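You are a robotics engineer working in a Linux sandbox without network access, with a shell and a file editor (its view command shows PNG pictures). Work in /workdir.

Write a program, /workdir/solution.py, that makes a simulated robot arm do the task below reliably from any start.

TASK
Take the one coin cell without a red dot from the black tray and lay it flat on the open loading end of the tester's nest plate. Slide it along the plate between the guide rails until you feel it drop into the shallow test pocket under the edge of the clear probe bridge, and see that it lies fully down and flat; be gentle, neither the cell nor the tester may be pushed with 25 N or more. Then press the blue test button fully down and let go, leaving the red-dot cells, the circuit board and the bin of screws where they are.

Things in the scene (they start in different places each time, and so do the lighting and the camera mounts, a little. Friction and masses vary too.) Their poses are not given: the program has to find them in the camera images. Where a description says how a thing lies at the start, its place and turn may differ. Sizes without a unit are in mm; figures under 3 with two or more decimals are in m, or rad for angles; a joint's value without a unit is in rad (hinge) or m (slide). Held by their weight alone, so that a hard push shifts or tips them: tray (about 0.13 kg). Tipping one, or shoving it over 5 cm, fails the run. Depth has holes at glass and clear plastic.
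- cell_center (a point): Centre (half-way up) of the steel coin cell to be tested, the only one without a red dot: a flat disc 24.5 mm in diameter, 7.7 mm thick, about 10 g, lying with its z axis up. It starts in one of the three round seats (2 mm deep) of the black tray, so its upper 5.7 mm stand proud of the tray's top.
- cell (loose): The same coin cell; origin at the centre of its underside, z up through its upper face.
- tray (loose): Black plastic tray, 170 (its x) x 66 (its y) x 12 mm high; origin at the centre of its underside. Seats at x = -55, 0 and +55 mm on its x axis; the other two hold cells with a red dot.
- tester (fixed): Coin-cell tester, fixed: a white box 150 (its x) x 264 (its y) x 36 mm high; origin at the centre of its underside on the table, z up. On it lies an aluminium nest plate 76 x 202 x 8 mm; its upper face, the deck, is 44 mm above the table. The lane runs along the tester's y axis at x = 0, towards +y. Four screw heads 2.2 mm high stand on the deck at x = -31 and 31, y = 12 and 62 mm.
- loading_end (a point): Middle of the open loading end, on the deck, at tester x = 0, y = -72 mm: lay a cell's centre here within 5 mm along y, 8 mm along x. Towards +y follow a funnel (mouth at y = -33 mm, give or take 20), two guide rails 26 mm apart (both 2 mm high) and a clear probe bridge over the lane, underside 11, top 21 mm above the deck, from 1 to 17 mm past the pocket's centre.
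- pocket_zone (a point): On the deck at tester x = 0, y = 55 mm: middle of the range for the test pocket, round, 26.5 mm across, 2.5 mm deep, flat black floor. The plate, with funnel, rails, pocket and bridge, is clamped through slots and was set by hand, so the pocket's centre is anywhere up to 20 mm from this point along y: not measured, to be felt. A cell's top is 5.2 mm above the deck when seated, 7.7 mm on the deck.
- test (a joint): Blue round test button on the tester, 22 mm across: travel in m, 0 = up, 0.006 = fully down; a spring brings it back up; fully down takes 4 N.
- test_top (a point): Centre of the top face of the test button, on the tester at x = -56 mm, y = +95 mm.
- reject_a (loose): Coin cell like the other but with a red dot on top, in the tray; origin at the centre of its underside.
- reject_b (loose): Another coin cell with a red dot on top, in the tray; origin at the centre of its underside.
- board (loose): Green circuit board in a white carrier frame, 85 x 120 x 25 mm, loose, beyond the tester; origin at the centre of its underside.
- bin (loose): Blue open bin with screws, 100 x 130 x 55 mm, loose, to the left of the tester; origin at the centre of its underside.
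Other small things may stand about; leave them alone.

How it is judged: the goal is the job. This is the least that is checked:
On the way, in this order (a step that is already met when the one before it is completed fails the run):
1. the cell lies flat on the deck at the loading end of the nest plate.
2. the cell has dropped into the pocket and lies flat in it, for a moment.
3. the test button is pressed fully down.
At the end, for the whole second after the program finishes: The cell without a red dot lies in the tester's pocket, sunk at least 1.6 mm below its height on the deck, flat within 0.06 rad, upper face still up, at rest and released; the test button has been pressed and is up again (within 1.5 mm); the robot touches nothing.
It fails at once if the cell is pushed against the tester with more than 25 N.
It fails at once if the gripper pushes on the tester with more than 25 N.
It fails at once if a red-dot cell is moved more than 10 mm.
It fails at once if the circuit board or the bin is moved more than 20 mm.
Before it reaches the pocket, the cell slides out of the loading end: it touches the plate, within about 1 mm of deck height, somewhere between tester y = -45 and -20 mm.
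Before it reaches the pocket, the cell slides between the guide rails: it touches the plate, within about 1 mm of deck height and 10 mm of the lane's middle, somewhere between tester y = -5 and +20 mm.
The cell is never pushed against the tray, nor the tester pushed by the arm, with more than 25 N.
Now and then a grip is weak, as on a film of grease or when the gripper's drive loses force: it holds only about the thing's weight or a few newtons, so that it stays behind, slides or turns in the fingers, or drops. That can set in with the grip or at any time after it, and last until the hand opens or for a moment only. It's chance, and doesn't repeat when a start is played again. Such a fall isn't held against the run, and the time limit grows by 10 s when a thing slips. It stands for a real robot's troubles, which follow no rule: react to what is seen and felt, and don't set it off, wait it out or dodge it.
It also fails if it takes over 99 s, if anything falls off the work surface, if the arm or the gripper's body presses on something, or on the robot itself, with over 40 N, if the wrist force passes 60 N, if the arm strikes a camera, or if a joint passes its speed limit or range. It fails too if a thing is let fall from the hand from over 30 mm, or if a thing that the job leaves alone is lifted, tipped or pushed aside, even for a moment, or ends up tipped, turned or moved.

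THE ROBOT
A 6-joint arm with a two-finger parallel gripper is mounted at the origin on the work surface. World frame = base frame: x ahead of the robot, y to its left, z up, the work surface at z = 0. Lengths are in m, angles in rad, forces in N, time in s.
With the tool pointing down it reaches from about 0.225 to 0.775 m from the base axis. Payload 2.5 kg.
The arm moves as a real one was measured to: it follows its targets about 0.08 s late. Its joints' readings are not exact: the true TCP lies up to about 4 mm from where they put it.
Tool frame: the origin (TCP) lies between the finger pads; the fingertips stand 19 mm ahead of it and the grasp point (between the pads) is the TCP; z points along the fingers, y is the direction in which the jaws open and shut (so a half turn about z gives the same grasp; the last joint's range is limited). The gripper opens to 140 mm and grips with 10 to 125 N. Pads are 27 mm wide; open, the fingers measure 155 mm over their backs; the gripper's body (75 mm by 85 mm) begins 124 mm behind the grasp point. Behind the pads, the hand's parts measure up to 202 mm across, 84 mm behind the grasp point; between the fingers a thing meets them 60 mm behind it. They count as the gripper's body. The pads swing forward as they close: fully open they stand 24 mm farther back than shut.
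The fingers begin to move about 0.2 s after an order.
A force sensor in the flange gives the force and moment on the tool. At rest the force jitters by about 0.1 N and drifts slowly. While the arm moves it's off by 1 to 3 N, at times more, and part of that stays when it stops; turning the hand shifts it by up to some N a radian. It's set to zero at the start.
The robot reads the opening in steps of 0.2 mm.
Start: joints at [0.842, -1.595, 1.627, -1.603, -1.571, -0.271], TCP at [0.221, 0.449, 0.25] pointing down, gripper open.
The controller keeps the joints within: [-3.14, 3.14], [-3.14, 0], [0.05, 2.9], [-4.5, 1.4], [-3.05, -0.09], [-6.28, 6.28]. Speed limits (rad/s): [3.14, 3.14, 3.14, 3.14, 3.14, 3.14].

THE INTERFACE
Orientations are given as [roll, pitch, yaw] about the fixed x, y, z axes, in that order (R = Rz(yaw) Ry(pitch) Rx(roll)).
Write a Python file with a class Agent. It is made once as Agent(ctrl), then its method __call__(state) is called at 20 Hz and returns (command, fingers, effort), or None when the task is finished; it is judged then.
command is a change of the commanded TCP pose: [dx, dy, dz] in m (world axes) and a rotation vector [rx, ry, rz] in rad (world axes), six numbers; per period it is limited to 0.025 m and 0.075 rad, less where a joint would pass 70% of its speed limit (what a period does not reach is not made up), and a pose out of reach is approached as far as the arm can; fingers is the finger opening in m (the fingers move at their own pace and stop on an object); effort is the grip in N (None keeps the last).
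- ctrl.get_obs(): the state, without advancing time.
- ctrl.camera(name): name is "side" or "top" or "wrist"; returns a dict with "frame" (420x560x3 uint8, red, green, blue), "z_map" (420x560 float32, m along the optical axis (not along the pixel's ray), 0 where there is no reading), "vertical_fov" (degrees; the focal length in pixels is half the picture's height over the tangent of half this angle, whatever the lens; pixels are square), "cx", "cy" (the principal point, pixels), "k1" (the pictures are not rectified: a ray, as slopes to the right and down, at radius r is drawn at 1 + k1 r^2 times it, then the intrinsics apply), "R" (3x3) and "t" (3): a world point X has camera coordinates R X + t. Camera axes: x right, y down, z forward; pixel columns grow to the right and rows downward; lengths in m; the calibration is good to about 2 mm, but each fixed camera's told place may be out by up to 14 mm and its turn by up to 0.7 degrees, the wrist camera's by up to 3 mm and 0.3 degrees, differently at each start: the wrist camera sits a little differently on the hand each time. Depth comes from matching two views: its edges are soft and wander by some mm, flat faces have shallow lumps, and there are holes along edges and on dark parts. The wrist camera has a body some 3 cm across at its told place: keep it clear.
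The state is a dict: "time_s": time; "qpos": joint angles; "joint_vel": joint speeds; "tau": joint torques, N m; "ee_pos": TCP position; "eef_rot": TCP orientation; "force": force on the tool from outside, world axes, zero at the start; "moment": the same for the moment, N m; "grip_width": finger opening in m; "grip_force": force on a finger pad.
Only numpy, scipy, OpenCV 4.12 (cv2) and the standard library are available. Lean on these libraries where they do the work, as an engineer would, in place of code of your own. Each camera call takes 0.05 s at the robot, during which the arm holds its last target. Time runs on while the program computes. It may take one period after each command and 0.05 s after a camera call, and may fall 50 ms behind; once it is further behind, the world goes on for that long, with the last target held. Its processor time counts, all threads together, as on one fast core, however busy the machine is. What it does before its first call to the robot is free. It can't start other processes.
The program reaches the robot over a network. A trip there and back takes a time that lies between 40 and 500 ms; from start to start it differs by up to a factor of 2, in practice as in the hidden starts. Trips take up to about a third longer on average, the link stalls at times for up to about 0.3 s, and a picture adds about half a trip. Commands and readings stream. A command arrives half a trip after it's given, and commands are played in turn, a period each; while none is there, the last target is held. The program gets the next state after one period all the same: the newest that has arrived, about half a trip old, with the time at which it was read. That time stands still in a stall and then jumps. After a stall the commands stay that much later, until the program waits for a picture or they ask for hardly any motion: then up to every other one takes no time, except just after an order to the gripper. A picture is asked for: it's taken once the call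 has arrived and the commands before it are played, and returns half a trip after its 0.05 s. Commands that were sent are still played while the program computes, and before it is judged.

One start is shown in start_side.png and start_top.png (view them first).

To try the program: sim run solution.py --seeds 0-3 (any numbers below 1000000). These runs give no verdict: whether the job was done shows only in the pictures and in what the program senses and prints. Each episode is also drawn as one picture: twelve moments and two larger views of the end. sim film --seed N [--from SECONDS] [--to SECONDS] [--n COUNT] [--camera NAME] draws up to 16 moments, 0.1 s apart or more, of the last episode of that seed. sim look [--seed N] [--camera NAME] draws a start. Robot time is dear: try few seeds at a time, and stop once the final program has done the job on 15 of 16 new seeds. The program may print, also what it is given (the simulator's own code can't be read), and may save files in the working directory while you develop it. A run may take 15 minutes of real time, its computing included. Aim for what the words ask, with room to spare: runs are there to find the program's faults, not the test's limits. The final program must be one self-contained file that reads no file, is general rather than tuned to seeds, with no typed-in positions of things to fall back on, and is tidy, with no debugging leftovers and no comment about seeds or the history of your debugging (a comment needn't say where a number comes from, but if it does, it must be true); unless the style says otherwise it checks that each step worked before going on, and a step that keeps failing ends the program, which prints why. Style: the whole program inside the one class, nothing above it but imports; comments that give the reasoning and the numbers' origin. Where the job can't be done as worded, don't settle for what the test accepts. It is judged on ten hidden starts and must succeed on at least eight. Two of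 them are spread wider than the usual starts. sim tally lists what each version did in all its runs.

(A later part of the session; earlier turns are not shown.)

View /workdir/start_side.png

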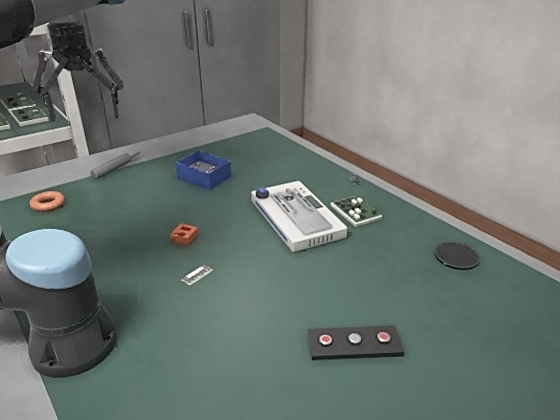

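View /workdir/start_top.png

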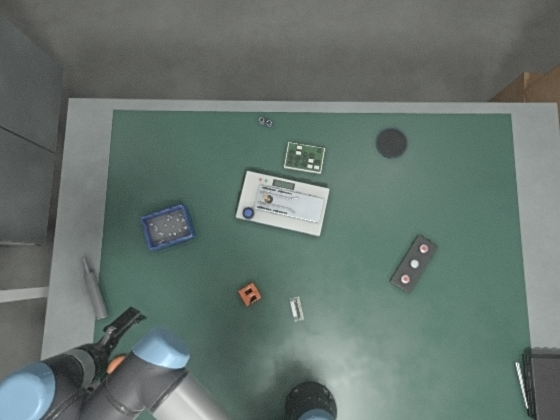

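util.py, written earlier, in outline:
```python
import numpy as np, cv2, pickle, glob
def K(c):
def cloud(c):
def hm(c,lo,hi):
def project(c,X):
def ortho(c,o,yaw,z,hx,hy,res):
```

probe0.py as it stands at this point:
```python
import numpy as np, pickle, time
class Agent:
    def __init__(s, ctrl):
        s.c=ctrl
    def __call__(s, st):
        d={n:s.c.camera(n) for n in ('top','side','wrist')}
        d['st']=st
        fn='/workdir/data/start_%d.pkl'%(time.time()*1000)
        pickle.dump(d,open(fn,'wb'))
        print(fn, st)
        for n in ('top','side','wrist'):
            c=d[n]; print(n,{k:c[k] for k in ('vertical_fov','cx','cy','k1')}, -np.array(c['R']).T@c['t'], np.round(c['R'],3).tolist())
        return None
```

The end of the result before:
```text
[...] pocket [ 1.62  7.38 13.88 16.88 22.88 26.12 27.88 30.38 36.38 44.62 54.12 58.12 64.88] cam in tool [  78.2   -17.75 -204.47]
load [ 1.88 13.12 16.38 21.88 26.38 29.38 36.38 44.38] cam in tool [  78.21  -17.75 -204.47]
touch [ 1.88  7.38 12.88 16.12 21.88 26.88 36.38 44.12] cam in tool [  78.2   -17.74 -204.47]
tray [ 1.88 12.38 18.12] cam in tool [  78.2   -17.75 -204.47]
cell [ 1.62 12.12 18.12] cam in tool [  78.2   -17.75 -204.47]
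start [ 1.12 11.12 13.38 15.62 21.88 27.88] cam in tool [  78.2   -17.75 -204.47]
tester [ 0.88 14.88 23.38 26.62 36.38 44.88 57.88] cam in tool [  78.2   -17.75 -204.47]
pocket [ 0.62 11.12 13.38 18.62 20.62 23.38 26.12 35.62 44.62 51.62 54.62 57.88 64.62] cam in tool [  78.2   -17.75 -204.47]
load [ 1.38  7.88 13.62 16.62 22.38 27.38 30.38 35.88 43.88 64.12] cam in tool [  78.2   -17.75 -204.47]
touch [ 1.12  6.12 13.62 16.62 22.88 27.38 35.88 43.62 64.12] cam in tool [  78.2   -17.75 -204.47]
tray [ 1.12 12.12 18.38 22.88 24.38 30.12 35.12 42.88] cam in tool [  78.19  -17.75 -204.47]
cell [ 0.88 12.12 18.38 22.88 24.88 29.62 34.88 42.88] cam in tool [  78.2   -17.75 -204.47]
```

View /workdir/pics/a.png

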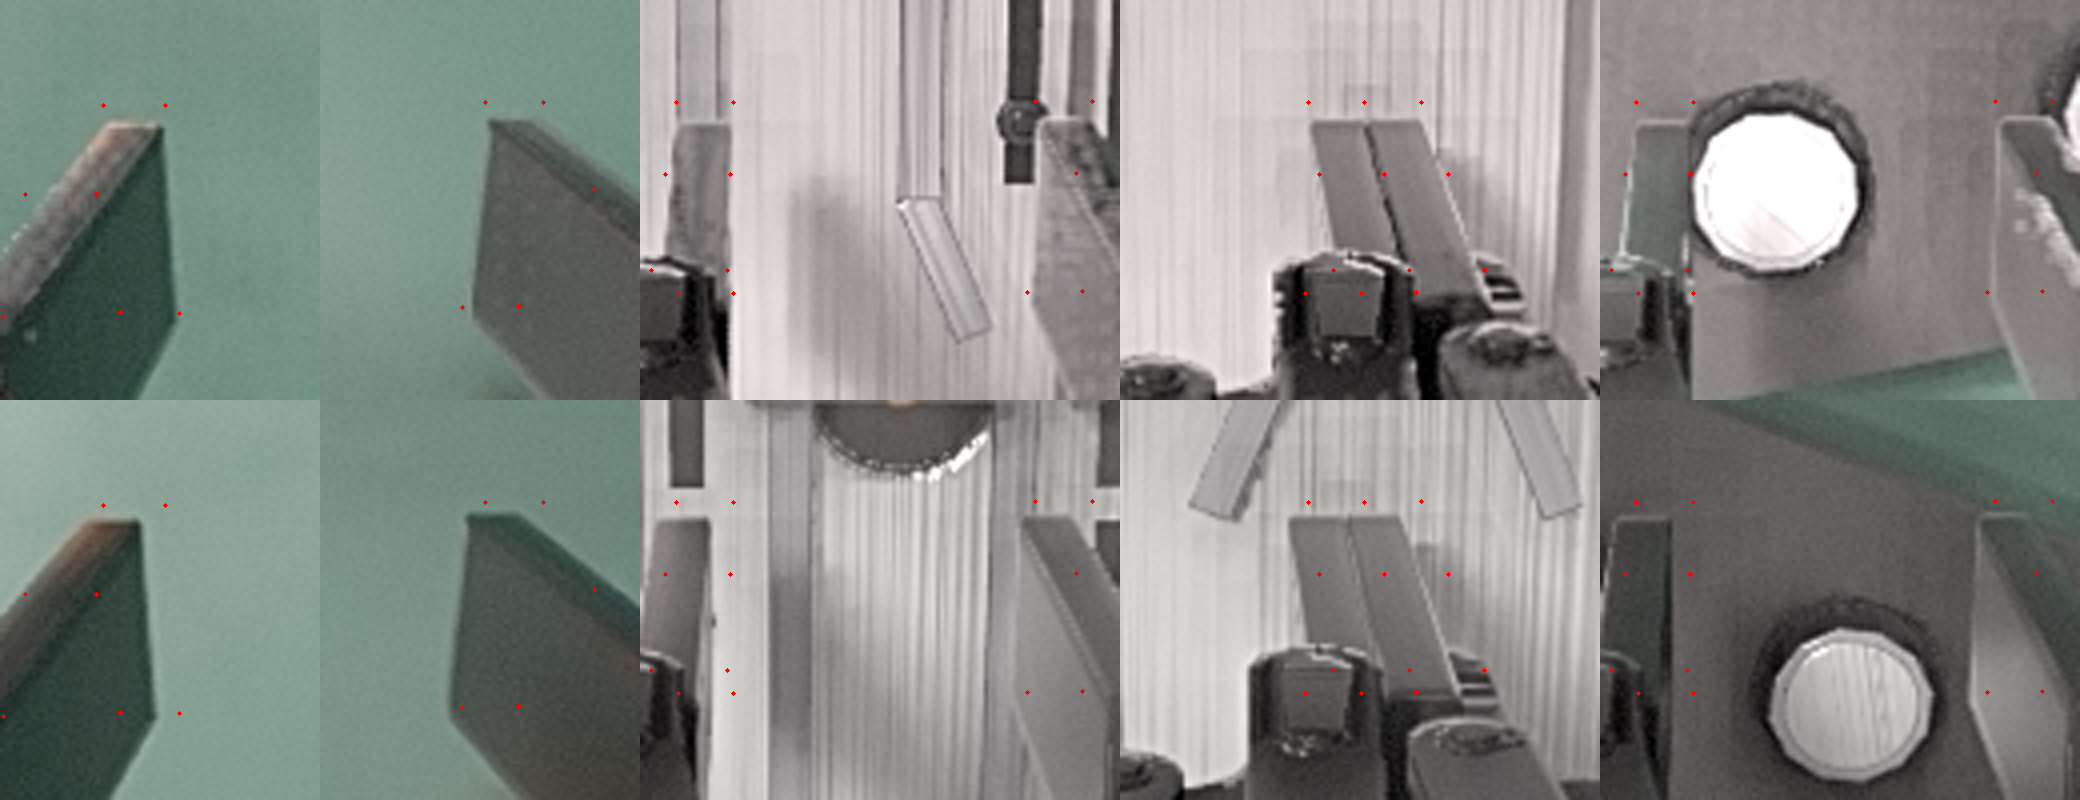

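```bash
cd /workdir; cat > an2.py <<'E'
from util import *
from scipy.spatial.transform import Rotation as Ro
np.set_printoptions(precision=1,suppress=True,linewidth=200)
rows=[]
for n,f in enumerate(sorted(glob.glob('data/survey*'))):
    log,pics=pickle.load(open(f,'rb'))
    t,c,s,p=pics[2]
    P=cloud(c); im=c['frame'].astype(int)
    m=(im[...,2]-im[...,0]>60)
    b=np.nanmedian(P[m],0); r=np.linalg.norm(P[...,:2]-b[:2],axis=-1)*1000
    print(np.array([np.nanmedian(P[...,2][(r>k)&(r<k+1)])*1000 for k in range(0,24)]))
    g=(im[...,0]-im[...,2]>50)&(P[...,2]>0.06); q=np.nanmedian(P[g],0); print(q*1000)
    a=s['eef_rot'][2]-np.pi/2
    rows.append(np.hstack([ortho(c,b,a,0.058,.03,.03,.00015)[0][::-1,:,::-1],ortho(c,q,a,0.044,.045,.03,.00015)[0][::-1,:,::-1]]))
    t,c,s,p=pics[3]
    Rt=Ro.from_euler('xyz',s['eef_rot']).as_matrix(); Q=(cloud(c)-s['ee_pos'])@Rt*1000
    for z in range(-35,20,5):
        k=(abs(Q[...,1])<4)&(abs(Q[...,2]-z)<2.5)&(abs(Q[...,0]-13)<8); print(z,round(np.median(Q[k][:,0]),1),end='; ')
    print()
r=[]
for f in sorted(glob.glob('data/start*')):
    d=pickle.load(open(f,'rb')); c=d['wrist']; s=d['st']; Rt=Ro.from_euler('xyz',s['eef_rot']).as_matrix()
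    im=cv2.resize(c['frame'][230:310,145:187,::-1],None,fx=4,fy=4,interpolation=cv2.INTER_CUBIC)
    for x in (.0135,-.0135):
        q=(project(c,s['ee_pos']+Rt@[x,-.07,-.005])-[145,230]+.5)*4; cv2.circle(im,tuple(q.astype(int)),2,(0,0,255),-1)
    r.append(im)
A=np.vstack(rows); B=np.hstack(r)[:,:A.shape[1]]
cv2.imwrite('pics/a.png',np.vstack([A,B]))
E
python3 an2.py
```

View /workdir/pics/a.png

```text
[58.1 58.2 58.4 58.4 58.4 58.4 58.1 58.1 58.  56.5 53.8 50.4 48.9 48.5 48.3 48.3 47.9 46.7 44.5 40.8 38.  36.9 36.7 36.5]
[591.  156.6  64.8]
-35 12.8; -30 12.5; -25 12.2; -20 12.3; -15 12.0; -10 11.6; -5 11.5; 0 11.5; 5 11.6; 10 11.6; 15 11.3; 
[58.5 58.4 58.2 58.1 58.1 58.  58.  57.8 57.6 56.5 53.  49.4 48.3 48.  48.  47.8 47.5 46.3 42.6 38.  36.4 36.1 35.8 35.8]
[540.4 217.8  64.7]
-35 12.1; -30 12.5; -25 12.9; -20 13.0; -15 13.1; -10 12.8; -5 12.9; 0 13.1; 5 13.1; 10 13.0; 15 12.4;
```

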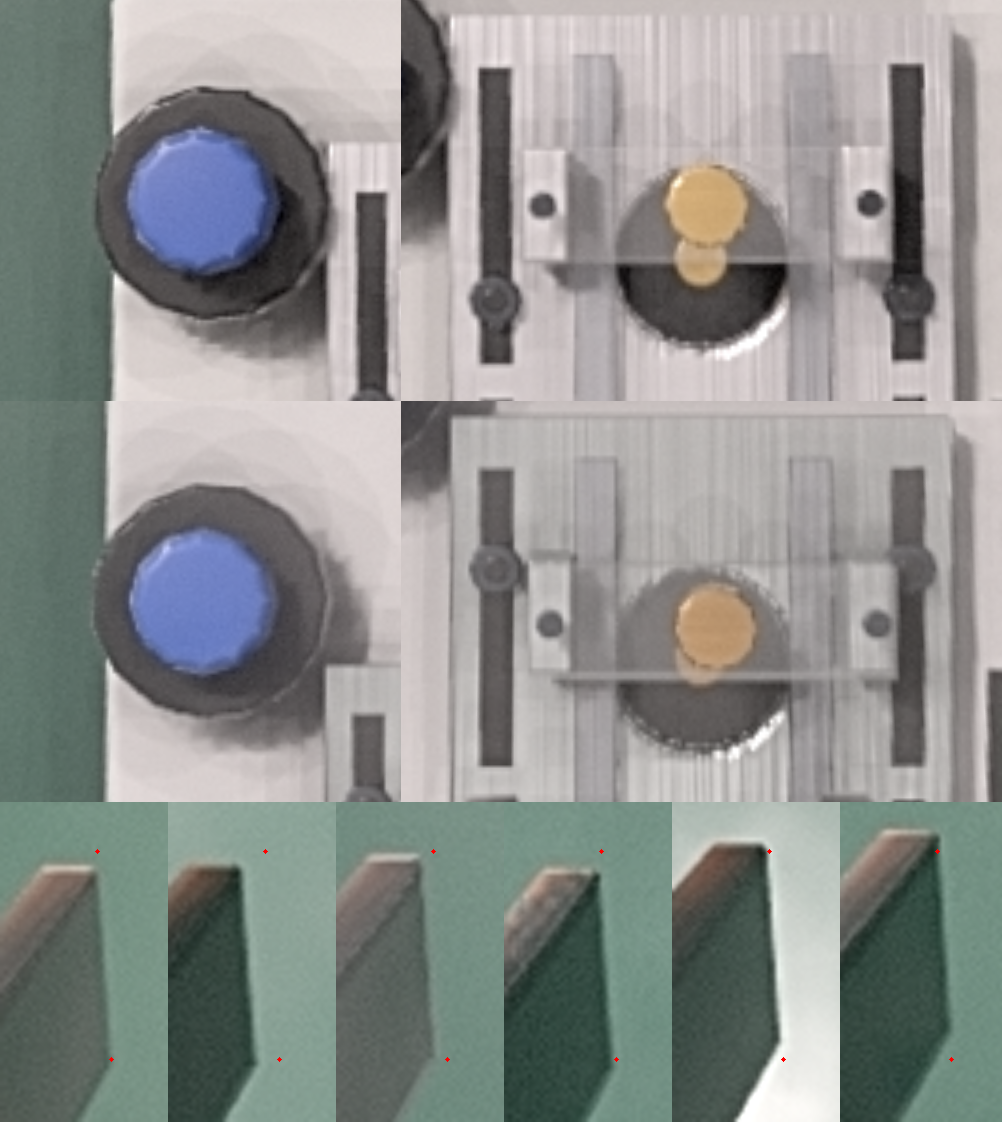

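```bash
cd /workdir; cat > solution.py <<'E'
import itertools

import cv2
import numpy as np
from scipy import ndimage
from scipy.spatial.transform import Rotation


class Agent:
    """Loads the unmarked coin cell into the tester's pocket and presses the test button.

    The top camera says roughly where things are and the wrist camera exactly. Pads that hold
    the cell reach 13.5 mm past its centre and would strike the bridge, so the cell is released
    on the loading end and pushed from behind with the fingers shut.

    The job is one generator that yields a command per period. Positions are those of the
    fingertips, in the frame that the joint readings give; the wrist camera is tied to that
    frame by looking at the fingertips and by touching the deck. Units: m, rad, N, s.
    """

    # From the task's description.
    PERIOD = 0.05
    TIP = 0.019                 # fingertips ahead of the TCP
    PAD_HALF = 0.0135           # half a pad's width
    PAD_THICK = 0.0075          # (155 mm over the backs - 140 mm opening) / 2
    CELL_R, CELL_H = 0.01225, 0.0077
    SEAT_PITCH = 0.055
    TRAY_CELL_TOP = 0.0177      # 12 mm of tray + 5.7 mm standing proud
    BOX, BOX_TOP, DECK = (0.150, 0.264), 0.036, 0.044
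    LOAD_Y = -0.072
    POCKET_Y, POCKET_RANGE, POCKET_R = 0.055, 0.020, 0.01325
    SEATED_TOP = 0.0052
    BRIDGE_TOP = 0.021
    BUTTON, BUTTON_TRAVEL = (-0.056, 0.095), 0.006

    # Measured on this robot.
    TIP_HALF = 0.0128           # in the wrist pictures the pads narrow a little at their tips
    LEAD = 0.0006               # pressing down gives 18 N/mm, so this much lead gives 11 N

    # Chosen.
    GRIP = 18.0                 # far more than 10 g needs, and under the cell's 25 N
    JAW = 0.037                 # opening round the cell: 6 mm to spare on each side
    BITE = 0.0045               # pads reach this far down the cell, 1.2 mm short of the tray
    PUSH_HEIGHT = 0.002         # low on the cell, so that it does not tip over the pocket's wall
    TOUCH = 3.0                 # well over the 0.5 N that the sensor wanders while creeping
    TRIES = 3

    def __init__(self, ctrl):
        cv2.setNumThreads(1)
        self.ctrl = ctrl
        self.state = ctrl.get_obs()
        self.target = self.tip()            # the sum of all commands given so far
        self.yaw = float(self.state["eef_rot"][2])
        self.fingers = 0.14
        self.rays = {}                      # per camera: each pixel's ray
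        self.mount = np.zeros(3)            # correction to the wrist camera's t
        self.holding, self.lost_at = False, None
        self.job = self.run()

    def __call__(self, state):
        self.state = state
        if self.holding and state["grip_width"] < 1.6 * self.CELL_R:
            self.holding, self.lost_at = False, self.tip()[:2]
        command = next(self.job, None)
        return None if command is None else (command, self.fingers, self.GRIP)

    # ------------------------------------------------------------------ the job

    def run(self):
        try:
            cell_guess = yield from self.survey()
            cell = yield from self.load(cell_guess)
            yield from self.seat(cell)
            yield from self.press_button()
            self.say("done: the cell is seated, the button was pressed and is up again")
        except RuntimeError as why:
            self.say(f"giving up: {why}")
            yield from self.move(self.target + [0, 0, 0.03])
        yield from self.settle()

    def say(self, text):
        print(f"[{self.state['time_s']:5.1f} s] {text}")

    def survey(self):
        """Finds the tester, calibrates the wrist camera, and returns roughly where the cell is."""
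        cell = yield from self.observe("top", self.read_table, "the tester and the unmarked cell")
        rough_origin = self.origin

        # From 0.18 m up the whole tester fits between the open fingers. Tool x points down the
        # lane, which puts the camera ahead of the fingers and the jaws across the lane.
        yield from self.move(self.on_tester(0, 0, 0.18), self.lane_yaw())
        overview = yield from self.observe("wrist", self.read_tester, "the tester from above")

        # Seeing the shut fingertips fixes the camera's error across its line of sight ...
        self.fingers = 0.0
        spot = self.on_tester(0, self.LOAD_Y + 0.005, self.deck)
        yield from self.move(spot + [0, 0, 0.008], self.lane_yaw())
        yield from self.wait_for_fingers()
        view = yield from self.observe("wrist", self.read_fingertips, "the fingertips")
        seen = self.height_at(view, self.on_tester(0, self.LOAD_Y + 0.035), 0.008)

        # ... and touching the deck fixes the error along it (3 mm at most, so start 4 mm up).
        yield from self.move([*spot[:2], seen + 0.004])
        touch = yield from self.creep([0, 0, -1], 0.010)
        if touch is None:
            raise RuntimeError("the deck was not felt where it was seen")
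        sight = view["R"] @ touch + view["t"]
        self.mount -= sight * (touch[2] - seen) / (view["R"].T @ sight)[2]
        if self.read_tester(self.unproject(overview)) is None:
            raise RuntimeError("the tester's picture makes no sense after calibration")
        self.deck = touch[2]

        # The top camera is out by much the same at the tray as at the tester.
        return cell + self.origin - rough_origin

    def load(self, guess):
        """Lays the cell on the loading end, fetching it again from wherever it slips to."""
        places = [guess]
        for _ in range(self.TRIES + 1):
            cell, view = yield from self.search(places)
            offset = yield from self.pick(cell, view)
            laid = self.holding and (yield from self.lay_down(offset))
            end = self.on_tester(0, self.LOAD_Y)[:2]
            if not laid:
                self.say("the cell is not in the fingers: looking for it")
                places = [self.lost_at, (cell[:2] + end) / 2, end]
                continue

            # Up over the cell and 40 mm back, where the fingers are out of the camera's way.
            yield from self.move([*self.target[:2], self.deck + 0.018])
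            yield from self.move(self.on_tester(0, self.LOAD_Y - 0.04, self.deck + 0.025))
            self.fingers = 0.0
            cell = self.find_cell((yield from self.look()), end, 0.04)
            if cell is not None:
                x, y = self.in_tester(cell)
                flat = abs(cell[2] - self.deck - self.CELL_H) < 0.0015
                if flat and abs(x) < 0.005 and abs(y - self.LOAD_Y) < 0.004:
                    self.say(f"cell laid at tester x = {x * 1e3:.1f}, y = {y * 1e3:.1f} mm")
                    return cell
            self.say("the cell does not lie flat in the middle of the loading end: taking it again")
            places = [end]
        raise RuntimeError("the cell could not be laid on the loading end")

    def search(self, places):
        """Looks closely at the likeliest place, then from high up at each place in turn."""
        self.fingers = self.JAW
        cell, view = yield from self.inspect(places[0])
        for place in places:
            if cell is None:
                yield from self.travel([*(place - 0.04 * self.lane[:2]), 0.17], self.lane_yaw())
                glimpse = self.find_cell((yield from self.look()), place, 0.2)
                if glimpse is not None:
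                    cell, view = yield from self.inspect(glimpse[:2])
        if cell is None:
            raise RuntimeError("no unmarked cell is to be seen lying flat")
        return cell, view

    def inspect(self, place):
        """Looks for the cell from 40 mm behind a place, so that the fingers hide nothing."""
        stand = place - 0.04 * self.lane[:2]
        height = max(self.clear_height(stand, place), self.deck + self.BRIDGE_TOP + 0.008)
        yield from self.travel([*stand, height], self.lane_yaw())
        view = yield from self.look()
        return self.find_cell(view, place, 0.07), view

    def pick(self, cell, view):
        """Grips the cell and lifts it clear. Returns how far along tool x it sits in the pads."""
        yaw, offset, height = self.plan_grasp(cell, view)
        xy = cell[:2] - offset * self.hand_axes(yaw)[:2, 0]
        yield from self.move([*xy, self.target[2]], yaw)
        yield from self.move([*xy, cell[2] + 0.003])
        if (yield from self.slide([*xy, height], 0.008)):
            self.fingers = 0.0
            yield from self.wait_for_fingers()
            self.holding = abs(self.state["grip_width"] - 2 * self.CELL_R) < 0.003
        self.lost_at = cell[:2]
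        if not self.holding:
            self.fingers = self.JAW
            yield from self.wait_for_fingers()
        yield from self.move(self.target + [0, 0, 0.012])
        yield from self.settle()
        return offset

    def lay_down(self, offset):
        """Sets the held cell on the loading end by feel. False if it was lost on the way."""
        spot = self.on_tester(0, self.LOAD_Y - offset, self.deck)
        yield from self.travel(spot + [0, 0, 0.018], self.lane_yaw())
        hang = self.held_cell_hang((yield from self.look())) if self.holding else None
        if hang is None:
            self.holding = False
            return False
        yield from self.move(spot + [0, 0, hang + 0.002])
        if (yield from self.creep([0, 0, -1], hang + 0.005)) is None:
            raise RuntimeError("the deck was not felt under the cell")
        self.holding = False
        self.fingers = self.JAW
        yield from self.wait_for_fingers()
        return True

    def seat(self, cell):
        """Pushes the cell down the lane until the pocket catches it, and checks how it lies."""
        behind = self.CELL_R + self.PAD_HALF        # fingertips' middle to the pushed cell's centre
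        x, y = self.in_tester(cell)
        yield from self.wait_for_fingers()
        yield from self.move(self.on_tester(x, y - behind - 0.005, self.deck + self.PUSH_HEIGHT))

        # The shut fingers are 15 mm thick and follow the cell between the rails. Halt with the
        # pocket still uncovered, to measure it and the deck again from close by.
        yield from self.push_to(self.pocket[1] - 0.036 - behind, 0.025)
        view = yield from self.observe("wrist", self.read_pocket, "the pocket")
        self.deck = self.deck_near_pocket(view)
        top = self.height_at(view, self.target + behind * self.lane, 0.006)
        if not abs(top - self.deck - self.CELL_H) < 0.002:
            raise RuntimeError("the cell did not come along the lane with the fingers")

        for _ in range(self.TRIES):
            # Sliding 10 g takes next to no force, but once the cell has dropped the pocket's far
            # wall stops it dead, 1 mm past the centre. Give up well before the bridge is near.
            yield from self.push_to(self.pocket[1] - 0.003 - behind, 0.018)
            stop = yield from self.creep(self.lane, 0.009)
            if stop is None:
                raise RuntimeError("the cell was not felt to catch in the pocket")
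            if (yield from self.check_seated(stop)):
                return
            start = self.on_tester(self.pocket[0], self.pocket[1] - 0.012 - behind, self.deck)
            yield from self.move(start + [0, 0, 0.012])
            yield from self.move(start + [0, 0, self.PUSH_HEIGHT])
        raise RuntimeError("the cell will not lie fully down in the pocket")

    def push_to(self, y, speed):
        goal = self.on_tester(self.pocket[0], y, self.deck + self.PUSH_HEIGHT)
        for _ in range(self.TRIES):
            if (yield from self.slide(goal, speed)):
                return
            self.say("resistance in the lane: trying again more slowly")
            speed /= 2
        raise RuntimeError("the cell jams in the lane")

    def check_seated(self, stop):
        """Feels for the cell's top, which also presses a hung-up rim down, then looks at it."""
        rest = stop - 0.002 * self.lane
        over = self.deck + self.CELL_H + 0.0015
        yield from self.move(rest)
        yield from self.move([*rest[:2], over])
        # 8 mm over the cell's rear rim leaves 4 mm between the fingers and the bridge.
        yield from self.move(self.target + 0.010 * self.lane)
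        touch = yield from self.creep([0, 0, -1], 0.006)
        felt = np.nan if touch is None else touch[2] - self.deck
        yield from self.move([*self.target[:2], over])

        # The camera is 78 mm ahead of the fingers: from here it looks straight down past the bridge.
        yield from self.move(self.on_tester(0, self.pocket[1] - 0.085, self.deck + 0.03))
        view = yield from self.look()
        rear = self.on_tester(self.pocket[0], self.pocket[1] - 0.005)
        seen = self.height_at(view, rear, 0.004) - self.deck_near_pocket(view)
        self.say(f"cell's top above the deck: felt {felt * 1e3:.1f}, seen {seen * 1e3:.1f} mm")
        # With its rear still on the pocket's rim it would feel 2.5 mm higher.
        return abs(felt - self.SEATED_TOP) < 0.0009 and abs(seen - self.SEATED_TOP) < 0.0012

    def press_button(self):
        """Presses until the hard stop is felt at full travel, then sees the button come back up."""
        stand = self.on_tester(self.BUTTON[0], self.BUTTON[1] - 0.05, self.deck + 0.035)
        yield from self.move(stand)
        top = yield from self.observe("wrist", self.find_button, "the button")
        for _ in range(self.TRIES):
            yield from self.move(top + [0, 0, 0.008])
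            unloaded = yield from self.settle()
            yield from self.move(top - [0, 0, self.BUTTON_TRAVEL - 0.002], speed=0.015)
            # The spring gives 4 N at most, so 7.5 N can only come from the stop.
            stop = yield from self.creep([0, 0, -1], 0.006, 7.5, unloaded, hold=0.3)
            yield from self.move(top + [0, 0, 0.008])
            yield from self.move(stand)
            travel = np.nan if stop is None else top[2] - stop[2]
            after = yield from self.observe("wrist", self.find_button, "the button")
            self.say(f"button stopped {travel * 1e3:.1f} mm down")
            if abs(travel - self.BUTTON_TRAVEL) < 0.0015 and abs(after[2] - top[2]) < 0.0015:
                return
        raise RuntimeError("the button does not go fully down and come back up")

    # ------------------------------------------------------------------ frames

    def tip(self):
        return np.asarray(self.state["ee_pos"], float) - [0, 0, self.TIP]

    @staticmethod
    def hand_axes(yaw):
        return Rotation.from_euler("xyz", [np.pi, 0, yaw]).as_matrix()

    def lane_yaw(self):
        return np.arctan2(self.lane[1], self.lane[0])

    def tester_axes(self):
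        return np.array([[self.lane[1], -self.lane[0]], self.lane[:2]])

    def on_tester(self, x, y, z=0.0):
        return np.append(self.origin + np.array([x, y]) @ self.tester_axes(), z)

    def in_tester(self, point):
        return (point[..., :2] - self.origin) @ self.tester_axes().T

    # ------------------------------------------------------------------ motion

    def step(self, shift=(0.0, 0.0, 0.0), turn=0.0):
        self.target = self.target + shift
        self.yaw += turn
        return [*shift, 0.0, 0.0, turn]

    def pause(self, seconds):
        for _ in range(round(seconds / self.PERIOD)):
            yield self.step()

    def move(self, goal, yaw=None, speed=0.2):
        """A straight minimum-jerk move. It peaks at 1.9 times its mean speed, which stays within
        the limits per period, so that no part of a command is lost."""
        shift = np.asarray(goal, float) - self.target
        if not np.isfinite(shift).all():
            raise RuntimeError("the camera gave no depth where it was needed")
        turn = 0.0 if yaw is None else (yaw - self.yaw + np.pi) % (2 * np.pi) - np.pi
        length = np.linalg.norm(shift)
        seconds = max(length / speed, abs(turn) / 0.6, 0.15 + 2 * np.sqrt(length))
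        u = np.linspace(0, 1, int(seconds / self.PERIOD) + 2)
        for share in np.diff(u ** 3 * (10 - 15 * u + 6 * u ** 2)):
            yield self.step(shift * share, turn * share)

    def travel(self, goal, yaw):
        """Up, across and down, just clear of whatever stands on the way."""
        height = self.clear_height(self.target[:2], np.asarray(goal[:2]))
        if self.target[2] < height:
            yield from self.move([*self.target[:2], height])
        yield from self.move([*goal[:2], max(height, goal[2])], yaw)
        if goal[2] < height:
            yield from self.move(goal)

    def settle(self):
        """Waits until the readings have caught up with the commands; returns the force there."""
        forces = {}
        for _ in range(round(2.5 / self.PERIOD)):     # over twice the worst trip plus a stall
            yield self.step()
            if np.linalg.norm(self.tip() - self.target) < 0.00015:
                forces[self.state["time_s"]] = self.state["force"]
                if len(forces) == 3:
                    return np.mean(list(forces.values()), axis=0)
        self.target = self.tip()                      # the controller cut a command short
        return np.array(self.state["force"])

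    def slide(self, goal, speed):
        """A steady move on which nothing should resist. If something does, the hand goes back
        to just before the place where it was felt, and False is returned."""
        unloaded = yield from self.settle()
        shift = np.asarray(goal, float) - self.target
        length = np.linalg.norm(shift)
        count = int(length / speed / self.PERIOD) + 1
        for i in range(count + round(2.5 / self.PERIOD)):
            yield self.step(shift / count * (i < count))
            # Twice the 3 N by which the sensor may be off while the arm moves.
            if np.linalg.norm(self.state["force"] - unloaded) > 6.0:
                back = self.tip() - 0.002 * shift / length - self.target
                yield self.step(back / 2)
                yield self.step(back / 2)
                return False
            if i >= count and np.linalg.norm(self.tip() - self.target) < 0.0002:
                return True
        return False

    def creep(self, direction, distance, force=TOUCH, unloaded=None, hold=0.0):
        """Advances until something pushes back; returns where, or None if nothing does.

        A force reading comes too late to stop the stiff arm. So the target is never put more
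        than LEAD ahead of the last reported position, which bounds the force whatever the delay.
        """
        direction = np.asarray(direction, float)
        if unloaded is None:
            unloaded = yield from self.settle()
        start = self.target
        for _ in range(round(20 / self.PERIOD)):
            here = self.tip()
            lead = (self.target - here) @ direction
            if (unloaded - self.state["force"]) @ direction > force:
                yield from self.pause(hold)
                yield self.step(-lead * direction)
                return here
            if (here - start) @ direction > distance:
                break
            yield self.step(np.clip(self.LEAD - lead, 0, 0.002 * self.PERIOD) * direction)
        return None

    def wait_for_fingers(self):
        """Waits until the fingers are at the ordered opening or have stopped on something."""
        width, since = self.state["grip_width"], self.state["time_s"]
        for _ in range(round(3 / self.PERIOD)):
            yield self.step()
            if abs(self.state["grip_width"] - width) > 0.0003:
                width, since = self.state["grip_width"], self.state["time_s"]
            squeezing = self.fingers < width and self.state["grip_force"] > 0
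            if abs(width - self.fingers) < 0.001 or (squeezing and self.state["time_s"] - since > 0.25):
                return

    # ------------------------------------------------------------------ cameras

    def look(self, name="wrist"):
        yield from self.pause(0.25)                   # three times the arm's 0.08 s lag
        view = dict(self.ctrl.camera(name), name=name)
        focal = view["frame"].shape[0] / 2 / np.tan(np.radians(view["vertical_fov"]) / 2)
        view["K"] = np.array([[focal, 0, view["cx"]], [0, focal, view["cy"]], [0, 0, 1]])
        view["R"], view["told_t"] = np.array(view["R"]), np.array(view["t"])
        if name not in self.rays:
            pixels = np.dstack(np.indices(view["z_map"].shape, dtype=np.float32)[::-1])
            slopes = cv2.undistortPoints(pixels.reshape(-1, 1, 2), view["K"], (view["k1"], 0, 0, 0))
            self.rays[name] = cv2.convertPointsToHomogeneous(slopes).reshape(*pixels.shape[:2], 3)
        return self.unproject(view)

    def observe(self, name, read, what):
        """Takes pictures until read() makes sense of one."""
        for _ in range(self.TRIES):
            found = read((yield from self.look(name)))
            if found is not None:
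                return found
        raise RuntimeError(f"the {name} camera cannot make out {what}")

    def unproject(self, view):
        """Gives the view its world points (NaN without depth), by the present calibration."""
        view["t"] = view["told_t"] + (self.mount if view["name"] == "wrist" else 0)
        depth = np.where(view["z_map"] > 0, view["z_map"], np.nan)
        view["points"] = (self.rays[view["name"]] * depth[..., None] - view["t"]) @ view["R"]
        return view

    @staticmethod
    def sample(view, image, points):
        """The image's values where a 2-D array of world points is drawn in it."""
        local = points @ view["R"].T + view["t"]
        slopes = local[..., :2] / local[..., 2:]
        slopes *= 1 + view["k1"] * np.minimum((slopes ** 2).sum(-1, keepdims=True), 1)
        pixels = (slopes * view["K"][0, 0] + view["K"][:2, 2]).astype(np.float32)
        return cv2.remap(image.astype(np.float32), pixels, None, cv2.INTER_LINEAR)

    @staticmethod
    def grid(centre, reach, pitch, z):
        """A level square of world points, x along the columns and y down the rows."""
        count = round(reach / pitch)
        x, y = np.meshgrid(*[np.arange(-count, count + 1) * pitch] * 2)
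        return np.dstack([x + centre[0], y + centre[1], np.full_like(x, z)])

    @staticmethod
    def spokes(angles):
        return np.stack([np.cos(angles), np.sin(angles), np.zeros_like(angles)], axis=-1)

    @staticmethod
    def grey(view):
        return cv2.cvtColor(view["frame"], cv2.COLOR_RGB2GRAY)

    @staticmethod
    def within(view, place, radius):
        points = view["points"]
        return (points[..., 0] - place[0]) ** 2 + (points[..., 1] - place[1]) ** 2 < radius ** 2

    def height_at(self, view, place, radius):
        heights = view["points"][self.within(view, place, radius), 2]
        return np.median(heights) if len(heights) > 10 else np.nan

    def tint(self, view, point, channel):
        """How far one colour channel stands above the others round a point, as a share."""
        colour = self.sample(view, view["frame"], self.grid(point, 0.003, 0.001, point[2]))
        return colour[..., channel].mean() / (colour.mean() + 1) - 1

    # ------------------------------------------------------------------ recognition

    def read_table(self, view):
        """From the top camera: the obstacles' heights, the tester, and (returned) the cell."""
        # The camera's told pose is poor; the table, the commonest height, is known to be level.
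        points = view["points"]
        table = points[::4, ::4][np.abs(points[::4, ::4, 2]) < 0.04]
        basis, flat = np.c_[table[:, :2], np.ones(len(table))], slice(None)
        for tolerance in (0.015, 0.008, 0.006):
            plane = np.linalg.lstsq(basis[flat], table[flat, 2], rcond=None)[0]
            flat = np.abs(basis @ plane - table[:, 2]) < tolerance
        heights = np.nan_to_num(points[..., 2] - points[..., :2] @ plane[:2] - plane[2])
        points[..., 2] = cv2.medianBlur(heights.astype(np.float32), 5)
        # What is higher than the fingertips at the start is the arm itself.
        standing = (points[..., 2] > 0.008) & (points[..., 2] < self.target[2] - 0.03)
        self.obstacles = points[standing & np.isfinite(points[..., 0])]

        # The square holds the arm's whole reach; 2.5 mm is about one pixel.
        area = self.grid((0, 0), 0.85, 0.0025, self.BOX_TOP)
        area = area[:, area[0, :, 0] > 0]
        if not self.find_box(view, area, 0.015):
            return None
        area[..., 2] = self.TRAY_CELL_TOP
        return self.find_in_tray(view, area)

    def clear_height(self, a, b):
        """A fingertip height that clears by 15 mm everything within 35 mm of the line a-b."""
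        points = self.obstacles
        along = np.clip((points[:, :2] - a) @ (b - a) / ((b - a) @ (b - a) + 1e-9), 0, 1)
        near = np.linalg.norm(points[:, :2] - a - along[:, None] * (b - a), axis=1) < 0.035
        return points[near, 2].max(initial=self.TRAY_CELL_TOP) + 0.015

    def find_in_tray(self, view, area):
        """The cells are three bright discs in a row, a seat apart; the least red one is wanted."""
        disc = cv2.circle(np.zeros((19, 19), np.float32), (9, 9), 5, 1, -1)   # at 2.5 mm a pixel
        red = self.sample(view, view["frame"][..., 0], area)      # in red the dots are bright too
        match = np.pad(cv2.matchTemplate(red, disc, cv2.TM_CCOEFF_NORMED), 9)
        peaks = (match == ndimage.maximum_filter(match, 7)) & (match > 0.55) & (red > 0)
        strongest = np.argsort(-match[peaks])[:30]
        discs, scores = area[peaks][strongest], match[peaks][strongest]
        rows = []
        for i, j in itertools.combinations(range(len(discs)), 2):
            if abs(np.linalg.norm(discs[i] - discs[j]) - 2 * self.SEAT_PITCH) < 0.008:
                off_middle = np.linalg.norm(discs - (discs[i] + discs[j]) / 2, axis=1)
                if off_middle.min() < 0.005:
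                    rows.append([i, off_middle.argmin(), j])
        for row in sorted(rows, key=lambda row: -scores[row].sum()):
            redness = np.array([self.tint(view, point, 0) for point in discs[row]])
            if np.median(redness) - redness.min() > 0.04:
                return discs[row][redness.argmin(), :2]
        return None

    def find_box(self, view, area, tolerance):
        """Sets the tester's frame from the white, raised rectangle of its size."""
        pitch, z = area[0, 1, 0] - area[0, 0, 0], area[0, 0, 2]
        raised = self.sample(view, np.abs(view["points"][..., 2] - z - 0.006) < 0.018, area) > 0.5
        light = self.sample(view, view["frame"].min(axis=-1), area)
        raised &= light > 0.55 * np.percentile(light[raised], 80) if raised.any() else False
        labels, count = ndimage.label(raised)
        sizes = np.bincount(labels.ravel())
        for label in sorted(range(1, count + 1), key=lambda label: -sizes[label])[:3]:
            # Depth picks the box out, but its edges wander: the outline comes from brightness.
            body = (labels == label).astype(np.uint8)
            margin = np.ones((2 * round(0.005 / pitch) + 1,) * 2, np.uint8)
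            around = cv2.dilate(body, margin) > 0
            outside = around & ~ndimage.binary_fill_holes(body)
            level = (np.median(light[body > 0]) + np.median(light[outside])) / 2
            white = cv2.morphologyEx(np.uint8(around & (light > level)), cv2.MORPH_OPEN, margin)
            if not white.any():
                continue
            centre, size, angle = cv2.minAreaRect(cv2.findNonZero(white))
            if np.abs((np.sort(size) + 1) * pitch - self.BOX).max() > tolerance:
                continue
            self.origin = area[0, 0, :2] + np.array(centre) * pitch
            long_side = self.spokes(np.radians(angle + (90 if size[0] < size[1] else 0)))
            for self.lane in (long_side, -long_side):         # the blue button marks the far end
                if self.tint(view, self.on_tester(*self.BUTTON, z + 0.02), 2) > 0.15:
                    return True
        return False

    def read_tester(self, view):
        """From the wrist camera high over the tester: its frame, the deck and the pocket."""
        heights = view["points"][self.within(view, self.origin, 0.1), 2]
        heights = heights[np.abs(heights - self.BOX_TOP) < 0.015]
        if len(heights) < 1000:
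            return None
        # About half of what is seen there is the box's top and the rest is higher.
        top = np.percentile(heights, 25)
        self.deck = top + self.DECK - self.BOX_TOP
        if not self.find_box(view, self.grid(self.origin, 0.19, 0.0008, top), 0.006):
            return None
        return self.read_pocket(view)

    def read_pocket(self, view):
        """Finds the pocket's rear arc, dark within and bright without. This only tells where to
        slow down: the push itself ends by feel."""
        reach = self.POCKET_RANGE + 0.004
        places = np.array(list(itertools.product(
            np.arange(-0.003, 0.0031, 0.0003), self.POCKET_Y + np.arange(-reach, reach, 0.0003))))
        centres = np.c_[self.origin + places @ self.tester_axes(), np.full(len(places), self.deck)]
        arc = self.spokes(self.lane_yaw() + np.pi + np.linspace(-1.4, 1.4, 30))
        inner, outer = (
            np.mean([self.sample(view, self.grey(view), centres[:, None] + (self.POCKET_R + d) * arc)
                     for d in side * np.array([0.0005, 0.0015, 0.003])], axis=0)
            for side in (-1, 1))
        contrast = ((outer - inner) / (outer + inner + 1)).mean(axis=1)
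        if contrast.max() < 0.12:
            return None
        self.pocket = places[contrast.argmax()]
        return view

    def deck_near_pocket(self, view):
        """The deck's height in the lane just before the pocket."""
        return self.height_at(view, self.on_tester(self.pocket[0], self.pocket[1] - 0.018), 0.003)

    def read_fingertips(self, view):
        """Corrects the camera by sliding the shut fingers' outline onto their edges in the picture."""
        axes = self.hand_axes(self.yaw)
        across, back = np.linspace(-0.006, 0.006, 12), np.linspace(-0.025, -0.002, 12)
        edges = [([[self.TIP_HALF, y, 0] for y in across], [1, 0, 0])]
        edges += [([[self.TIP_HALF, side * self.PAD_THICK, z] for z in back], [0, side, 0])
                  for side in (-1, 1)]
        # 3 mm, and 0.3 degrees over 0.24 m, put the fingertips up to 4.3 mm off.
        shifts = self.grid((0, 0), 0.006, 0.0002, 0).reshape(-1, 1, 3)
        contrast = []
        for points, outward in edges:
            inner, outer = (
                self.sample(view, self.grey(view),
                            self.target + (shifts + points + d * np.array(outward)) @ axes.T)
                for d in (-0.0007, 0.0007))
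            contrast.append((outer - inner).mean(axis=1))     # dark fingers on bright aluminium
        best = np.sum(contrast, axis=0).argmax()
        if np.min(contrast, axis=0)[best] < 8:
            return None
        self.mount += view["R"] @ axes @ shifts[best, 0]
        return self.unproject(view)

    def find_cell(self, view, place, reach):
        """The centre of the unmarked cell's top face, whatever it lies on, or None.

        Steel hardly shows on aluminium or white paint, so the cell is found by its shape in
        depth, a round plateau, and only then centred on its rim in the picture.
        """
        pitch = 0.001
        area = self.grid(place, reach + 0.02, pitch, 0)
        hand = ndimage.maximum_filter(view["points"][..., 2] > self.target[2] - 0.003, 7)
        points = view["points"][~hand & self.within(view, place, reach + 0.02)]
        column, row = np.round((points[:, :2] - area[0, 0, :2]) / pitch).astype(int).T
        size = len(area)
        total, weight = (
            cv2.GaussianBlur(np.bincount(row * size + column, values, size * size)
                             .reshape(size, size).astype(np.float32), (5, 5), 1)
            for values in (points[:, 2], None))
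        heights = total / np.where(weight > 0.1, weight, np.nan)

        # Depth edges are soft: compare 3 mm inside the rim with 3 mm outside it, all round.
        def shifted(offset):
            return np.roll(heights, -np.round(offset[1::-1] / pitch).astype(int), axis=(0, 1))

        spokes = self.spokes(np.arange(48) * np.pi / 24)
        plateau = np.zeros_like(heights)
        for spoke in spokes[::3]:
            drop = shifted((self.CELL_R - 0.003) * spoke) - shifted((self.CELL_R + 0.003) * spoke)
            plateau += np.clip(np.nan_to_num(drop / 0.005, nan=0.4), 0, 1) / 16
        peaks = (plateau == ndimage.maximum_filter(plateau, 15)) & (plateau > 0.6)
        peaks &= np.isfinite(heights)
        area[..., 2] = heights

        for cell in area[peaks][np.argsort(-plateau[peaks])]:
            if max(self.tint(view, cell, channel) for channel in range(3)) > 0.1:
                continue                                      # a red dot, or the blue button
            cell[2] = self.height_at(view, cell, 0.007)
            centres = self.grid(cell, 0.0025, 0.00025, cell[2]).reshape(-1, 1, 3)
            inner, outer = (self.sample(view, self.grey(view), centres + (self.CELL_R + d) * spokes)
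                            for d in (-0.0008, 0.0004))
            rim = np.clip(inner - outer, -30, 60).mean(axis=1)
            return centres[rim.argmax(), 0]
        return None

    def plan_grasp(self, cell, view):
        """The yaw, the cell's offset along the pads and the fingertip height that give a deep
        grip without touching what lies round the cell. In the tray the first try fits."""
        near = self.within(view, cell, 0.045) & ~self.within(view, cell, self.CELL_R + 0.004)
        near &= ~ndimage.maximum_filter(view["points"][..., 2] > self.target[2] - 0.003, 11)
        around = view["points"][near] - cell
        grasps = []
        for offset, turn in itertools.product((0, 0.006, -0.006), (0, 30, -30, 60, -60, 90)):
            yaw = self.lane_yaw() + np.radians(turn)
            x, y, _ = (around @ self.hand_axes(yaw)).T
            under = (np.abs(x + offset) < self.PAD_HALF + 0.002) & (np.abs(y) > self.CELL_R - 0.002)
            under &= np.abs(y) < self.JAW / 2 + self.PAD_THICK + 0.002
            if under.sum() > 100:
                bite = min(self.BITE, -np.percentile(around[under, 2], 98) - 0.0007)
                grasps.append((min(bite, 0.0038), yaw, offset, cell[2] - bite))
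        best = max(grasps, key=lambda grasp: grasp[0], default=[0])
        if best[0] < 0.0015:
            raise RuntimeError("there is no room for the fingers round the cell")
        return best[1:]

    def held_cell_hang(self, view):
        """How far below the fingertips the held cell's lowest point is (it may have slid or
        turned in the pads), or None if no cell is seen there."""
        x, y, z = ((view["points"][self.within(view, self.target, 0.025)] - self.target)
                   @ self.hand_axes(self.yaw)).T
        face = (np.abs(y) < 0.005) & (np.abs(z) < 0.012)
        if face.sum() < 100:
            return None
        face &= np.abs(x - np.median(x[face])) < 0.007
        along, down, _, middle = cv2.fitLine(
            np.float32(np.c_[x[face], z[face]]), cv2.DIST_L1, 0, 1e-5, 1e-3).ravel()
        return middle + self.CELL_H * abs(along) + self.CELL_R * abs(down)

    def find_button(self, view):
        """The centre of the blue button's top face, or None."""
        colour = view["frame"].astype(np.float32)
        blue = (colour[..., 2] > 1.3 * colour[..., 0] + 10)
        points = view["points"][blue & self.within(view, self.on_tester(*self.BUTTON), 0.018)]
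        if len(points) < 300:
            return None
        centre = points.mean(axis=0)
        return np.array([*centre[:2], self.height_at(view, centre, 0.006)])
E
cat > mkdev.py <<'E'
import sys
src=open('solution.py').read().replace('class Agent:','class Base:')
extra=open(sys.argv[2]).read() if len(sys.argv)>2 else ''
open(sys.argv[1],'w').write(src+'''
import pickle,time
class Agent(Base):
    def __init__(s,c):
        s.log=[];s.views=[];super().__init__(c)
    def look(s,name="wrist"):
        v=yield from super().look(name)
        s.views.append(({k:x for k,x in v.items() if k!='points'},{k:np.copy(getattr(s,k)) for k in ('target','yaw','mount','origin','lane','deck','pocket') if hasattr(s,k)},s.state['time_s']))
        return v
    def creep(s,d,*a,**k):
        t0=s.state['time_s'];p0=s.target.copy()
        r=yield from super().creep(d,*a,**k)
        s.say('  creep %.1fs went %s'%(s.state['time_s']-t0,None if r is None else round((r-p0)@np.array(d)*1e3,2)))
        return r
    def __call__(s,st):
        try: r=super().__call__(st)
        except Exception:
            import traceback; print(traceback.format_exc()); r=None
        s.log.append((st,s.target.copy(),s.fingers))
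        if r is None:
            fn='/workdir/data/run_%d.pkl'%(time.time()*1000)
            print(fn,'mount',np.round(s.mount*1e3,1),'pocket',np.round(getattr(s,'pocket',0)*1e3,1),'deck',round(getattr(s,'deck',0)*1e3,2))
            pickle.dump((s.log,s.views),open(fn,'wb'))
        return r
'''+extra)
E
cat > off.py <<'E'
import numpy as np,pickle,glob,cv2,time
from solution import Agent
np.set_printoptions(precision=2,suppress=True,linewidth=200)
class C:
    def get_obs(s): return dict(ee_pos=[.22,.45,.25],eef_rot=[3.14,0,1.1],time_s=0)
    def camera(s,n): return s.c
def mk():
    return Agent(C())
def see(a,c,name):
    c=dict(c)
    if 'told_t' in c: c['t']=c['told_t']
    a.ctrl.c=c; g=a.look(name)
    try:
        while True: next(g)
    except StopIteration as e: return e.value
def restore(rec):
    a=mk(); v,at,t=rec
    for k,x in at.items(): setattr(a,k,x.copy() if x.ndim else float(x))
    return a,see(a,v,v['name'])
E
python3 -c "
from off import *
for f in sorted(glob.glob('data/start*')):
    a=mk(); t=time.time(); v=see(a,pickle.load(open(f,'rb'))['top'],'top'); print(a.read_table(v)*1e3,a.origin*1e3,a.lane,time.time()-t, a.clear_height(a.origin,a.origin), a.clear_height(a.on_tester(0,-.072)[:2],a.on_tester(0,-.2)[:2]))
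for f in sorted(glob.glob('data/survey*')):
    log,pics=pickle.load(open(f,'rb')); a=mk()
    for tag,c,s,p in pics[1:]:
        a.target=p-[0,0,.019]; a.yaw=s['eef_rot'][2]; t=time.time(); v=see(a,c,'wrist')
        if tag=='tester': a.origin=p[:2]; print(a.read_tester(v) is not None,a.origin*1e3,a.lane_yaw(),a.deck,a.pocket*1e3)
        if tag=='pocket': a.read_pocket(v); print(a.pocket*1e3,a.in_tester(a.find_button(v))*1e3,a.deck_near_pocket(v))
        if tag in('load','touch'): print(a.read_fingertips(v) is not None,a.mount*1e3)
        if tag in('tray','cell'): c=a.find_cell(v,p[:2],.07); print(c*1e3,a.plan_grasp(c,v))
        print('   ',tag,round(time.time()-t,3))
"
```

```text
[ 547.5 -265. ] [570.23 220.66] [0.21 0.98 0.  ] 0.28992342948913574 0.0633906902372837 0.06066755145788193
[547.5 -60. ] [544.11 183.66] [-0.22  0.98  0.  ] 0.23502540588378906 0.0621796840429306 0.06366791144013405
[ 522.5 -197.5] [585.54 171.41] [-0.04  1.    0.  ] 0.2551882266998291 0.06003094032406807 0.06267637699842453
[ 530. -245.] [583.6   87.95] [0.25 0.97 0.  ] 0.2606327533721924 0.06447643354535103 0.06049800604581833
[415.  -92.5] [609.37 144.37] [0.21 0.98 0.  ] 0.23853230476379395 0.06261824756860733 0.06076435685157776
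[ 507.5 -275. ] [522.09  82.99] [0.12 0.99 0.  ] 0.2525784969329834 0.06184091359376907 0.061372413635253906
True [571.41  82.17] 1.330262013983921 0.04531562616704924 [ 0.6 67.9]
    tester 0.249
[ 0.9 69.1] [-53.56  95.26] 0.04419958154193138
    pocket 0.113
True [0.   1.75 0.42]
    load 0.063
False [0.   1.75 0.42]
    touch 0.063
[ 520.5  -246.75   18.83] (np.float64(1.330262013983921), 0, np.float64(0.014996668114028935))
    tray 0.069
[ 521.   -246.25   18.8 ] (np.float64(1.330262013983921), 0, np.float64(0.014841402837869978))
    cell 0.076
True [552.36 161.63] 1.795507517923437 0.04427439383620369 [ 0.3 47.2]
    tester 0.241
[ 0.9 48.1] [-54.38  95.55] 0.04395314342884997
    pocket 0.108
True [-2.6   1.36  0.33]
    load 0.063
False [-2.6   1.36  0.33]
    touch 0.046
[557.5  -80.25  18.25] (np.float64(3.3663038447183338), 0, np.float64(0.01441281769327018))
    tray 0.068
[557.5  -79.75  18.23] (np.float64(1.795507517923437), 0, np.float64(0.014371982231199442))
    cell 0.063
```

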